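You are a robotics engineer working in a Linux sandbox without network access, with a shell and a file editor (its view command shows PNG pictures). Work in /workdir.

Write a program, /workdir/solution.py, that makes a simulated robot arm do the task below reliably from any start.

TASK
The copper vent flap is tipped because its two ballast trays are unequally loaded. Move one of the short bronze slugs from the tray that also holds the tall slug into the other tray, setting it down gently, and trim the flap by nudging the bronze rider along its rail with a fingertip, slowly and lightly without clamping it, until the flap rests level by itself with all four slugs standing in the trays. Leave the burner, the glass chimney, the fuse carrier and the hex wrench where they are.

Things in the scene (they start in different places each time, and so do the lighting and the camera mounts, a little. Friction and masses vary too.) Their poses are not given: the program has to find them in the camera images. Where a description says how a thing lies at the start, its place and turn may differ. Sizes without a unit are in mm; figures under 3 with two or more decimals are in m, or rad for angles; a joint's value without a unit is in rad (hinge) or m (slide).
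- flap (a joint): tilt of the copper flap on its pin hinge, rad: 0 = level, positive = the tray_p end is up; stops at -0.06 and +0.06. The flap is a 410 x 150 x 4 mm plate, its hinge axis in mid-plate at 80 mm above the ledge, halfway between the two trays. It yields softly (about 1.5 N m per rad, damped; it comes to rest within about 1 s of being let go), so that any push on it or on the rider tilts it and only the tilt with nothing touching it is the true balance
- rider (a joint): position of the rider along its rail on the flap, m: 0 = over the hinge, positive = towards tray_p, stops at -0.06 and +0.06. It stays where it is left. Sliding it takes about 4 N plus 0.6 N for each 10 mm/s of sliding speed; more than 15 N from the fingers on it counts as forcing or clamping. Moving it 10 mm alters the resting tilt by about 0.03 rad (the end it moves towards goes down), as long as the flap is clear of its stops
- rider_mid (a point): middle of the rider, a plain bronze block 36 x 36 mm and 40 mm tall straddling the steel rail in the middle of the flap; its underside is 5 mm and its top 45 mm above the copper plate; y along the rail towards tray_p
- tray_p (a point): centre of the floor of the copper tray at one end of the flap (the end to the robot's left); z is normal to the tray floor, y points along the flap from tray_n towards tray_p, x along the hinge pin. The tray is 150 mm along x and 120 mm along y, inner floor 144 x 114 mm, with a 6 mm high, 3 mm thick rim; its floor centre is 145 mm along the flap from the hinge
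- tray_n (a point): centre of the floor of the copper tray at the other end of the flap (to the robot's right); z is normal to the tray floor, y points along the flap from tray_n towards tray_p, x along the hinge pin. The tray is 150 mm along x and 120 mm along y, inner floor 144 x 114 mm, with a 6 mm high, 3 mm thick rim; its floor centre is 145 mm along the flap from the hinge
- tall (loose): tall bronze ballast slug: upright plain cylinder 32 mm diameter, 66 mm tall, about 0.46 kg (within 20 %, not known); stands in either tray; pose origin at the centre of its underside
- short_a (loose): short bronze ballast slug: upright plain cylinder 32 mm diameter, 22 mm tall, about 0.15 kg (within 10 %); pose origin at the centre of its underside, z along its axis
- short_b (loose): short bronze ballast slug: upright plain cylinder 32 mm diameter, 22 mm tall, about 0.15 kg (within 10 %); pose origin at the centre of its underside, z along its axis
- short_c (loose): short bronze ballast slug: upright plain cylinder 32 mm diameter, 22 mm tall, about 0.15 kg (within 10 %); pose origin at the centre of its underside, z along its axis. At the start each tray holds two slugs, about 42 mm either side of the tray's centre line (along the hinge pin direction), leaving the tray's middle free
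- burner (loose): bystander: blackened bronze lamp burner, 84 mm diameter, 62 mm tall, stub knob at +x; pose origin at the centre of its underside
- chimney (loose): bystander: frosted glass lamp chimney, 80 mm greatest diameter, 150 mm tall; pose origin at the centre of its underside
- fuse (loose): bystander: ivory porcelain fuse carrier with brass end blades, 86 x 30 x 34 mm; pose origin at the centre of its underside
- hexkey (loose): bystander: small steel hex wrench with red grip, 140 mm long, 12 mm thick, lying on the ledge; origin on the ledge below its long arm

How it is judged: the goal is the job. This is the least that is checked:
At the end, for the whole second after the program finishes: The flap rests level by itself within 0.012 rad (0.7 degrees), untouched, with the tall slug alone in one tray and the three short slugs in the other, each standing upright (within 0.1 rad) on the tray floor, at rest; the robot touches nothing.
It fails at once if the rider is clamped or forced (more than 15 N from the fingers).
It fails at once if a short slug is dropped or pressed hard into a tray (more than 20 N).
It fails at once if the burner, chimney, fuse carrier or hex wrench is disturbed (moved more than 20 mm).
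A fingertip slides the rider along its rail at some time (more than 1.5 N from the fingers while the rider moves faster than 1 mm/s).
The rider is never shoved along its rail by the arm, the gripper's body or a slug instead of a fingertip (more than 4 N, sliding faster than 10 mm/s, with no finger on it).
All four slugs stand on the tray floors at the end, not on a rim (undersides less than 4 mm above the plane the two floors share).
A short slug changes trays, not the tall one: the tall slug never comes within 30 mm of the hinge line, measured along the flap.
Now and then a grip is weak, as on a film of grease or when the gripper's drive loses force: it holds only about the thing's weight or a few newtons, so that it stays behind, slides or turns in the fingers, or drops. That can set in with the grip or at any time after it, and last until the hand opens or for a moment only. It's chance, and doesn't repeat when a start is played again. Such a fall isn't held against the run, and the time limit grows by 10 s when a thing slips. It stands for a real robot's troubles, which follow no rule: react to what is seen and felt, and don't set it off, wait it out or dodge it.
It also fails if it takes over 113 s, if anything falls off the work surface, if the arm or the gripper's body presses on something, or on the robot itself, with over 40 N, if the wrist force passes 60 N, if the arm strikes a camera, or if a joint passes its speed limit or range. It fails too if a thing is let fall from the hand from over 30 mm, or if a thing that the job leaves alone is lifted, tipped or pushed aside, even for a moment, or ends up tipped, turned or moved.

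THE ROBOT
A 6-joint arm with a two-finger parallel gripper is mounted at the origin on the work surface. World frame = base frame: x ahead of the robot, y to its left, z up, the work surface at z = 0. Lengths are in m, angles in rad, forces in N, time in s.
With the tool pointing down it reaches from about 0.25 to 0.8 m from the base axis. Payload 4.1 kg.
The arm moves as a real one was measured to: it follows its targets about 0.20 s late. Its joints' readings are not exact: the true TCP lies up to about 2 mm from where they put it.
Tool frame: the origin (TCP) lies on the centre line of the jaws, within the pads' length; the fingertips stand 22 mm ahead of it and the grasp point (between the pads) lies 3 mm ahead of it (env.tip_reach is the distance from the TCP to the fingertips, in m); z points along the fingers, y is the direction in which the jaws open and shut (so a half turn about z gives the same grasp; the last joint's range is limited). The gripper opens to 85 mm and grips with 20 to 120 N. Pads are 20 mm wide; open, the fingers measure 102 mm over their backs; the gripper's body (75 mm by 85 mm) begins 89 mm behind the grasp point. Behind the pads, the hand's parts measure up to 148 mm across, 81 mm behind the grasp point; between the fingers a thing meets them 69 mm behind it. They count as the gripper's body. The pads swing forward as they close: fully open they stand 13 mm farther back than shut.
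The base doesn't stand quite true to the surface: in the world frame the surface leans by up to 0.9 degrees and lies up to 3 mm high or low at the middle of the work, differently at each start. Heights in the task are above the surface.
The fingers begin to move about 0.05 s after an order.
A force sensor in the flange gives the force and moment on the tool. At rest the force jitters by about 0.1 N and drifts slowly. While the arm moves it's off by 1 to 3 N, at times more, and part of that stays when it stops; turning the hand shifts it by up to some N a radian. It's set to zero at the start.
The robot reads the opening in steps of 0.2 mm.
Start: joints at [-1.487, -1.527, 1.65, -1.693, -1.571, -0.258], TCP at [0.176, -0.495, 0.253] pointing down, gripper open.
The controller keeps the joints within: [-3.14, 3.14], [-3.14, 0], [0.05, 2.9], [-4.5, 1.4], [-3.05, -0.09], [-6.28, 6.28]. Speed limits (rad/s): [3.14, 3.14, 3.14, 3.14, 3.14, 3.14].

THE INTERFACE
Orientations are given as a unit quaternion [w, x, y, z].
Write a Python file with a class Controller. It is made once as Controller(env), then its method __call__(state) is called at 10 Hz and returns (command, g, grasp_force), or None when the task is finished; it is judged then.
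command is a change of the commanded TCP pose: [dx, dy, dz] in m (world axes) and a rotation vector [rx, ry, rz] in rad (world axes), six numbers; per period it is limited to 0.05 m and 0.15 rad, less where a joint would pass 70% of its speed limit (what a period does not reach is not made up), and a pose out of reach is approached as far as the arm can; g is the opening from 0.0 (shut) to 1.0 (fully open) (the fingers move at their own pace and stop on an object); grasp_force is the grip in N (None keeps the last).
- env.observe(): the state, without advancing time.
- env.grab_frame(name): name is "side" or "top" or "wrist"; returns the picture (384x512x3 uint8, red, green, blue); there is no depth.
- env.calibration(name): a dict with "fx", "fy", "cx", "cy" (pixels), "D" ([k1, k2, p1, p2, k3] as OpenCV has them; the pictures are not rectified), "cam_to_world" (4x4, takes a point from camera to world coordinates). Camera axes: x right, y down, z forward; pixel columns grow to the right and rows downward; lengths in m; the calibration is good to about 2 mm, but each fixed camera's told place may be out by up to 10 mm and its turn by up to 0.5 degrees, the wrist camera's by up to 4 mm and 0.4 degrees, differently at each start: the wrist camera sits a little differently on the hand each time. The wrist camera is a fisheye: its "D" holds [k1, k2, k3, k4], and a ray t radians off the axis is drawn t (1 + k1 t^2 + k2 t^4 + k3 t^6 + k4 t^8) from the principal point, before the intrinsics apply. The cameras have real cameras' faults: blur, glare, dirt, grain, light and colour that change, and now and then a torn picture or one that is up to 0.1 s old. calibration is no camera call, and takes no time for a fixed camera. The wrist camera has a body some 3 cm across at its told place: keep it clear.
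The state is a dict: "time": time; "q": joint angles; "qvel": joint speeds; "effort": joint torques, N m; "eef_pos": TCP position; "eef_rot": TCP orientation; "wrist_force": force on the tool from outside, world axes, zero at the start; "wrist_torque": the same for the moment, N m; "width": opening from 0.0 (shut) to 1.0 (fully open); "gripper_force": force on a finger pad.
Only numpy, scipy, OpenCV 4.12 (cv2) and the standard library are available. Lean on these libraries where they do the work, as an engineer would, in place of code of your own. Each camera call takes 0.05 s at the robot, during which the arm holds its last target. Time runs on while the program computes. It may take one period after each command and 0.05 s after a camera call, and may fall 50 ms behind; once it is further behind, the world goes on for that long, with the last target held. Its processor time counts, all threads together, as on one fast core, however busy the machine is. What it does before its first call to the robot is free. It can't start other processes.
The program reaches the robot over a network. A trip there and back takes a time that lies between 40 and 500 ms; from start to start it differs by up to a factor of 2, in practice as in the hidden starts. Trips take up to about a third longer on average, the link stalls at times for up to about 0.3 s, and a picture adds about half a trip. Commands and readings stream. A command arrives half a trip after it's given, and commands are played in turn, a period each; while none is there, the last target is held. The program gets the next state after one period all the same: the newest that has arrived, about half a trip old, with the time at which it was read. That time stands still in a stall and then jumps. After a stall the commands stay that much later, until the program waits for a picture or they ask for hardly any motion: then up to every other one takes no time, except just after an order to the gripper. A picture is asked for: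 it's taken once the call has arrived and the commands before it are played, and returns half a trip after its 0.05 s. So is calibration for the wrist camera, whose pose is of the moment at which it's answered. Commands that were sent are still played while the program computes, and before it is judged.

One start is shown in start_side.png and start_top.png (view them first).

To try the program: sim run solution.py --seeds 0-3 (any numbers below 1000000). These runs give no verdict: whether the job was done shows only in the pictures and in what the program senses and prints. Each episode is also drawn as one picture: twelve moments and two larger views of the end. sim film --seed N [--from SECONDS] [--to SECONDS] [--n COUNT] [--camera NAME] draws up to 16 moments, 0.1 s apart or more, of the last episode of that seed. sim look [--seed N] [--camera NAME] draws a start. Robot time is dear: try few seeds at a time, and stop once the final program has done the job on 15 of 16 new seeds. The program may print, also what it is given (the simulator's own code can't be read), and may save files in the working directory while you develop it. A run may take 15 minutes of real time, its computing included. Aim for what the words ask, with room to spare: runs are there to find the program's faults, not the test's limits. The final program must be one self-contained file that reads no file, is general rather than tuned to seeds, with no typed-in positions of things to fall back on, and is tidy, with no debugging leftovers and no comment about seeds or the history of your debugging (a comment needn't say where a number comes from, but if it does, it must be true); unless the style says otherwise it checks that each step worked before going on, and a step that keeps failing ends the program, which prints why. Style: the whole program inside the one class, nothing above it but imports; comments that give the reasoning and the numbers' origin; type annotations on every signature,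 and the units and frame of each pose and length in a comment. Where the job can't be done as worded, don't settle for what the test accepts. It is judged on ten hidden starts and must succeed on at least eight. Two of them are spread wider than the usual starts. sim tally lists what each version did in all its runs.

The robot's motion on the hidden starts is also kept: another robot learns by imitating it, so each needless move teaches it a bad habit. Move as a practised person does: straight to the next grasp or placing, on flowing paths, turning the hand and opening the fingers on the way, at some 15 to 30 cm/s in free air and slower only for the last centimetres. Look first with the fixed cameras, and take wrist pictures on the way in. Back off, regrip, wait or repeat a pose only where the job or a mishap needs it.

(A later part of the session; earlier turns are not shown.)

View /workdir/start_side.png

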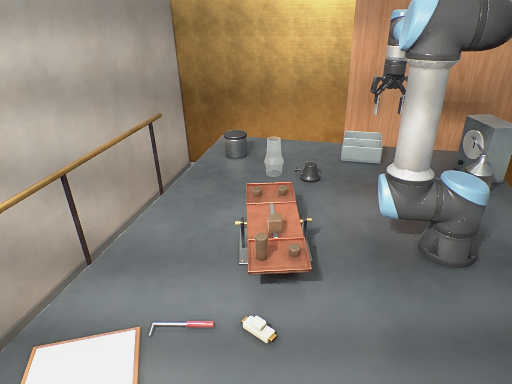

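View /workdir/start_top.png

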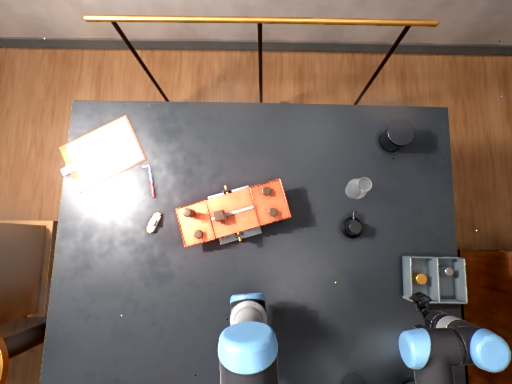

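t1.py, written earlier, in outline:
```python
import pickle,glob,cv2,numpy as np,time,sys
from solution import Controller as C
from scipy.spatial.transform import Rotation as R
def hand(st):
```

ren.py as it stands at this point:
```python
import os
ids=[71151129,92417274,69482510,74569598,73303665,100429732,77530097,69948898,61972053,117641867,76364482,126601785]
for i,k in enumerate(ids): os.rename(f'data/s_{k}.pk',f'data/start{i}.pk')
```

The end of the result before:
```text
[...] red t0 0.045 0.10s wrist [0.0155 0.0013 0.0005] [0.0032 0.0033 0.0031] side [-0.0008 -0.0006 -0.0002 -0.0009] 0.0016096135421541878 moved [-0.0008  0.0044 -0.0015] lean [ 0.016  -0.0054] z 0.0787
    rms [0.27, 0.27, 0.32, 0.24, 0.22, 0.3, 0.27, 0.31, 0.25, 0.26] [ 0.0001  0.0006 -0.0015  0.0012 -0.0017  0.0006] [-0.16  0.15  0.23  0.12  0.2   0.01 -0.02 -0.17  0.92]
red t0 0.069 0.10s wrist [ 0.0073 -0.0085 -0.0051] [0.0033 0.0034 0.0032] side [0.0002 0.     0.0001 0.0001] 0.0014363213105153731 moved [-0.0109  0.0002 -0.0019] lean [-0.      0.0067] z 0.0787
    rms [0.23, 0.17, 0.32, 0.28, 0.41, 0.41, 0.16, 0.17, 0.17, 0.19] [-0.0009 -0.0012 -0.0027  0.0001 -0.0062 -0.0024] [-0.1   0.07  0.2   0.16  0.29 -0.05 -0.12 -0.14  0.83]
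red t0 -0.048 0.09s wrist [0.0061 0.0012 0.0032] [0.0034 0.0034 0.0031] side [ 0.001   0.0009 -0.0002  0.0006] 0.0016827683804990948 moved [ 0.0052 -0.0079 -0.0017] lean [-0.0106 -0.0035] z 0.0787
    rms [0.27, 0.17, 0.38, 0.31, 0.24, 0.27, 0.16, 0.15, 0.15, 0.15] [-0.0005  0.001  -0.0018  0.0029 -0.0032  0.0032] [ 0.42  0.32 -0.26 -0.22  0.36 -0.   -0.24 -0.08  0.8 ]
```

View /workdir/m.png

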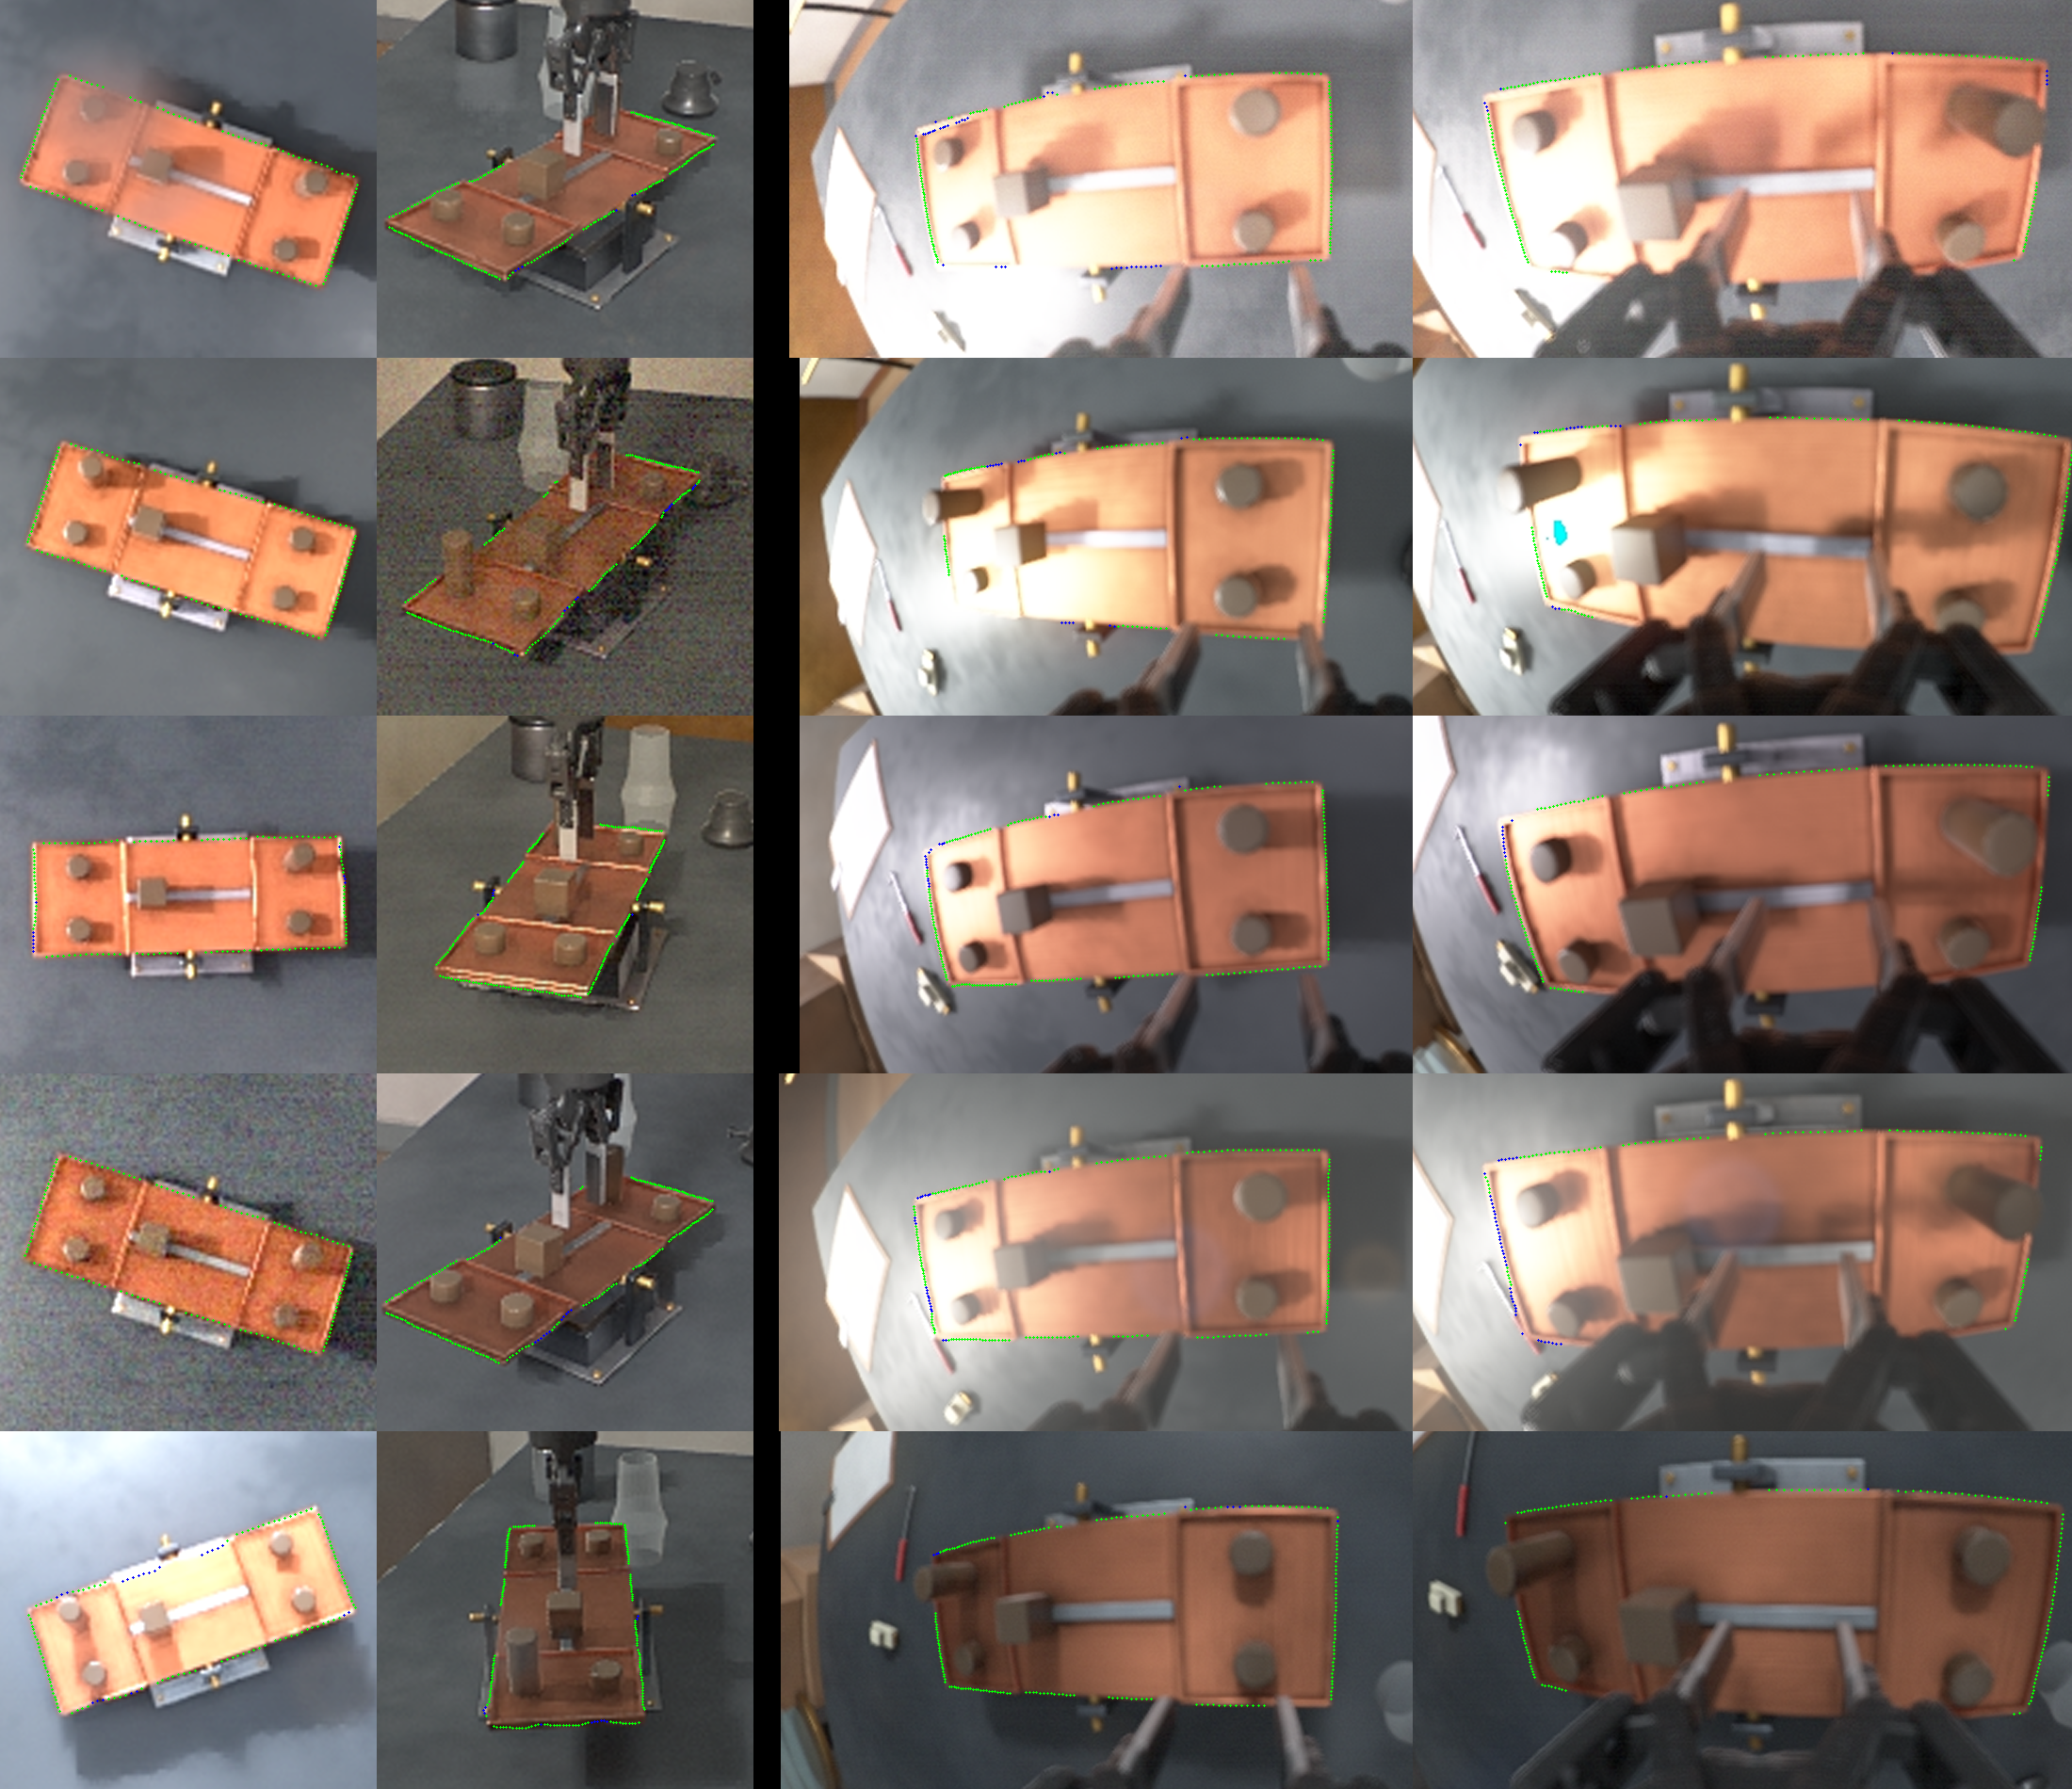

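```bash
cd /workdir; cat >> solution.py <<'E'

    def contour(self, view, centre, height):
        eye = np.linalg.inv(self.to_camera(view))[:3, 3]
        up = np.array([0, 0, 1.0])
        if height is None:
            s = np.linspace(-0.8, 0.8, 7)[:, None] * self.RIDER_HALF
            points, tangents = [], []
            for out in np.array([[1, 0, 0], [-1, 0, 0], [0, 1, 0], [0, -1, 0]]):
                along = np.cross(up, out)
                points.append(out * self.RIDER_HALF + s * along + up * self.RIDER_TOP)
                tangents.append(np.tile(along, (len(s), 1)))
            return np.vstack(points), np.vstack(tangents)
        facing = np.arctan2(eye[1] - centre[1], eye[0] - centre[0])
        a = facing + np.r_[np.linspace(0, 2 * np.pi, 20, endpoint=False), np.linspace(-1.3, 1.3, 8)]
        z = self.FLOOR + np.r_[np.full(20, height), np.zeros(8)]
        tangents = np.c_[-np.sin(a), np.cos(a), 0 * a]
        slant = np.hypot(*(eye[:2] - centre[:2])) / np.linalg.norm(eye)
        if slant > 0.3:
            rise = np.arange(0.004, height, 0.006)
            a = np.r_[a, facing + np.repeat([-np.pi / 2, np.pi / 2], len(rise))]
            z = np.r_[z, self.FLOOR + np.tile(rise, 2)]
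            tangents = np.r_[tangents, np.tile(up, (2 * len(rise), 1))]
        return np.c_[self.SLUG_R * np.cos(a), self.SLUG_R * np.sin(a), z], tangents

    def match(self, view, places, height):
        centre = places.mean(0)
        points, tangents = self.contour(view, centre, height)
        base = self.project(view, points + centre)
        t = self.project(view, points + centre + 1e-3 * tangents) - base
        t *= 1.2 / np.linalg.norm(t, axis=1, keepdims=True)
        uv = self.project(view, places[:, None] + points)
        both = cv2.merge([view["red"] / 0.05, view["light"] / 0.25])
        def step(d):
            e = np.linalg.norm(self.sample(both, uv + d) - self.sample(both, uv - d), axis=-1)
            return e / (1.5 + e)
        return (step(t[:, ::-1] * [1, -1]) - 0.5 * step(t)).mean(1)

    def locate(self, views, centre, span, height):
        centre = np.r_[centre[:2], 0.0]
        for step, span in ((0.002, span), (0.0005, np.minimum(span, 0.002))):
            xs, ys = (np.arange(-round(s / step), round(s / step) + 1) * step for s in span)
            places = centre + np.stack(np.meshgrid(xs, ys, [0.0]), -1).reshape(-1, 3)
            score = np.average([self.match(v, places, height) for v in views], axis=0, weights=[3 if v["name"] == "wrist" else 1 for v in views])
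            centre = places[score.argmax()]
        return centre, score.max()
E
cat > t2.py <<'E'
from t1 import *
def show(c,v,items,box,f):
    im=cv2.resize(v['image'][...,::-1],None,fx=f,fy=f,interpolation=cv2.INTER_CUBIC)
    for p,h in items:
        for e in c.project(v,c.contour(v,p,h)[0]+p): cv2.circle(im,tuple(((e+.5)*f).astype(int)),1,(0,255,0),-1)
    u=(c.project(v,np.zeros((1,3)))[0]*f).astype(int); im=cv2.copyMakeBorder(im,600,600,600,600,0);u+=600
    return im[u[1]-box[1]:u[1]+box[1],u[0]-box[0]:u[0]+box[0]]
def start(d,ims,st):
    c=C(None); c.tilts=[0.];c.tilt_priors=[(0,.06)]
    V=[c.make_view(n,im,cal,cal['cam_to_world'],hand(st),0) for n,(im,cal) in zip(('top','side'),ims)]
    s=c.find_flap(V); c.fit(V,(10,6,3)); t0=c.tilts[0]; c.tilt_priors[0]=(np.sign(t0)*.06,1e-4); c.fit(V,(3,))
    return c,V,t0,s
rows=[]
for i in range(12):
    d=pickle.load(open(f'data/start{i}.pk','rb')); c,V,t0,s=start(d,[(d[n][0],d['c'+n]) for n in ('top','side')],d['st'])
    t=time.time();items=[];out=''
    for y in (-1,1):
        for x in (-1,1):
            r=[c.locate(V,np.array([x*.042,y*.145]),(.012,.024),h) for h in (.022,.066)]
            k=int(r[1][1]>r[0][1]); items.append((r[k][0],(.022,.066)[k])); out+=' | %.2f %.2f %s'%(r[0][1],r[1][1],(r[k][0][:2]*1000).round())
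    r=c.locate(V,np.zeros(2),(0,.06),None); items.append((r[0],None))
    print(i,'%.2f t0 %.3f'%(s,t0),out,'rider %.1f %.2f'%(r[0][1]*1000,r[1]),'%.2fs'%(time.time()-t))
    rows.append(np.hstack([show(c,v,items,(165,140),2.5) for v in V]))
cv2.imwrite('t.png',np.vstack([np.hstack(rows[3*i:3*i+3]) for i in range(4)]))
rows=[]
for f in sorted(glob.glob('data/fly*')):
    d=pickle.load(open(f,'rb')); c,V,t0,s=start(d,d['V'],d['log'][0]); row=[]
    c.solids=[(.042,-.145*np.sign(t0),.068,.022),(0,.048,.047,.026)]
    for k,p in enumerate(d['pics']):
        v=c.make_view('wrist',p['im'],p['c'],p['c']['cam_to_world'],hand(p['st']),0,3); c.fit([v],(10,5,3)); items=[];out=''
        for y in (-1,1):
          for x in (-1,1):
            h=.066 if x>0 and y*t0<0 else .022
            r=c.locate([v],np.array([x*.042,y*.145]),(.012,.024),h); items.append((r[0],h)); out+=' | %.2f %s'%(r[1],(r[0][:2]*1000).round(1))
        r=c.locate([v],np.zeros(2),(0,.06),None); items.append((r[0],None)); print(out,'rider %.1f %.2f'%(r[0][1]*1000,r[1]))
        row.append(show(c,v,items,(250,130),1.6))
    rows.append(np.hstack(row));print()
cv2.imwrite('m.png',np.vstack(rows))
E
python3 t2.py
```

View /workdir/t.png

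View /workdir/m.png

```text
0 0.66 t0 0.058  | 0.41 0.31 [ -45. -143.] | 0.34 0.42 [  43. -142.] | 0.43 0.28 [-40. 141.] | 0.31 0.16 [ 42. 150.] rider 49.5 0.33 0.04s
1 0.70 t0 -0.044  | 0.38 0.28 [ -37. -145.] | 0.35 0.20 [  44. -137.] | 0.44 0.24 [-39. 147.] | 0.26 0.30 [ 43. 144.] rider 56.5 0.34 0.04s
2 0.71 t0 0.067  | 0.44 0.31 [ -42. -141.] | 0.35 0.43 [  38. -142.] | 0.50 0.31 [-42. 144.] | 0.46 0.25 [ 42. 148.] rider 53.0 0.41 0.04s
3 0.73 t0 0.043  | 0.40 0.28 [ -42. -140.] | 0.31 0.39 [  38. -138.] | 0.46 0.31 [-43. 148.] | 0.44 0.30 [ 39. 146.] rider 52.0 0.40 0.04s
4 0.67 t0 -0.065  | 0.42 0.27 [ -40. -137.] | 0.39 0.28 [  40. -137.] | 0.45 0.32 [-40. 149.] | 0.30 0.38 [ 42. 147.] rider 56.5 0.34 0.04s
5 0.71 t0 0.094  | 0.38 0.24 [ -40. -137.] | 0.28 0.37 [  40. -143.] | 0.34 0.26 [-39. 146.] | 0.34 0.29 [ 42. 148.] rider 53.0 0.36 0.04s
6 0.73 t0 0.055  | 0.40 0.29 [ -40. -139.] | 0.33 0.39 [  40. -140.] | 0.46 0.29 [-47. 150.] | 0.44 0.31 [ 43. 148.] rider 43.5 0.36 0.04s
7 0.69 t0 -0.050  | 0.47 0.28 [ -44. -142.] | 0.43 0.26 [  43. -139.] | 0.43 0.24 [-46. 146.] | 0.28 0.39 [ 38. 152.] rider 53.5 0.39 0.04s
8 0.76 t0 0.051  | 0.44 0.30 [ -44. -139.] | 0.29 0.38 [  40. -144.] | 0.46 0.27 [-44. 144.] | 0.46 0.27 [ 44. 145.] rider 50.5 0.42 0.04s
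9 0.58 t0 0.053  | 0.28 0.21 [ -40. -128.] | 0.25 0.32 [  43. -138.] | 0.31 0.23 [-42. 147.] | 0.30 0.25 [ 43. 152.] rider 50.5 0.30 0.04s
10 0.69 t0 -0.055  | 0.43 0.30 [ -40. -139.] | 0.38 0.25 [  44. -142.] | 0.43 0.28 [-40. 146.] | 0.31 0.37 [ 40. 145.] rider 55.0 0.36 0.04s
11 0.45 t0 -0.023  | 0.14 0.16 [ -56. -144.] | 0.09 0.12 [  56. -123.] | 0.17 0.19 [-56. 132.] | 0.14 0.14 [ 31. 149.] rider -0.5 0.10 0.04s
 | 0.42 [ -45. -142.] | 0.41 [  43.5 -143.5] | 0.30 [-35.  124.5] | 0.31 [ 41.5 149. ] rider 47.0 0.25
 | 0.41 [ -44. -141.] | 0.39 [  43.5 -144. ] | 0.23 [-41.5 144. ] | 0.26 [ 41. 149.] rider 49.5 0.40
 | 0.41 [ -44.5 -142. ] | 0.36 [  44.5 -143. ] | 0.32 [-28.5 119. ] | 0.28 [ 55. 123.] rider 50.5 0.30
 | 0.39 [ -44.  -142.5] | 0.35 [  43.5 -144.5] | 0.28 [-42.5 146. ] | 0.30 [ 54. 123.] rider 48.5 0.28

 | 0.46 [ -40.  -139.5] | 0.50 [  40.5 -140.5] | 0.32 [-35. 124.] | 0.43 [ 41.5 143. ] rider 21.0 0.32
 | 0.43 [ -41.5 -139. ] | 0.42 [  40.5 -140. ] | 0.35 [-39.5 147.5] | 0.43 [ 43.  145.5] rider 56.0 0.42
 | 0.45 [ -41.5 -139.5] | 0.44 [  40. -140.] | 0.33 [-33.5 131. ] | 0.40 [ 43. 147.] rider 55.5 0.39
 | 0.32 [ -40.5 -139.5] | 0.44 [  40. -141.] | 0.32 [-40. 148.] | 0.38 [ 42.5 149.5] rider 56.5 0.39

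 | 0.46 [ -40.5 -142.5] | 0.48 [  38.5 -143. ] | 0.40 [-42.5 141.5] | 0.39 [ 37.  123.5] rider 46.5 0.42
 | 0.44 [ -40.5 -141.5] | 0.43 [  39.5 -142.5] | 0.40 [-41.  143.5] | 0.43 [ 40.  142.5] rider 48.5 0.43
 | 0.44 [ -40.5 -142.5] | 0.45 [  39.5 -143. ] | 0.46 [-41.5 143. ] | 0.39 [ 41. 141.] rider 48.0 0.45
 | 0.43 [ -40.  -142.5] | 0.44 [  39.5 -143. ] | 0.46 [-41.5 142. ] | 0.40 [ 41. 140.] rider 47.5 0.47

 | 0.39 [ -40.  -144.5] | 0.47 [  40.  -145.5] | 0.27 [-37. 124.] | 0.25 [ 41.5 133. ] rider 49.5 0.25
 | 0.39 [ -40.  -144.5] | 0.35 [  40. -145.] | 0.24 [-40.  140.5] | 0.34 [ 43.5 145. ] rider 50.0 0.38
 | 0.40 [ -41.  -144.5] | 0.38 [  39.5 -147. ] | 0.32 [-42.5 141. ] | 0.26 [ 41.  146.5] rider 49.5 0.31
 | 0.39 [ -41.  -144.5] | 0.37 [  40. -146.] | 0.29 [-42.  141.5] | 0.28 [ 42.  147.5] rider 51.0 0.30

 | 0.45 [ -39.  -146.5] | 0.49 [  41.5 -144. ] | 0.41 [-39.5 141.5] | 0.38 [ 42.5 141. ] rider 43.0 0.38
 | 0.44 [ -39. -145.] | 0.41 [  42.  -142.5] | 0.38 [-40.5 144. ] | 0.37 [ 41.5 144. ] rider 46.0 0.38
 | 0.44 [ -40.  -145.5] | 0.44 [  41.5 -143.5] | 0.42 [-40.5 143.5] | 0.37 [ 42.  142.5] rider 45.0 0.37
 | 0.43 [ -39.5 -145.5] | 0.42 [  41.5 -144. ] | 0.41 [-39.5 144. ] | 0.38 [ 42. 142.] rider 45.0 0.38
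```

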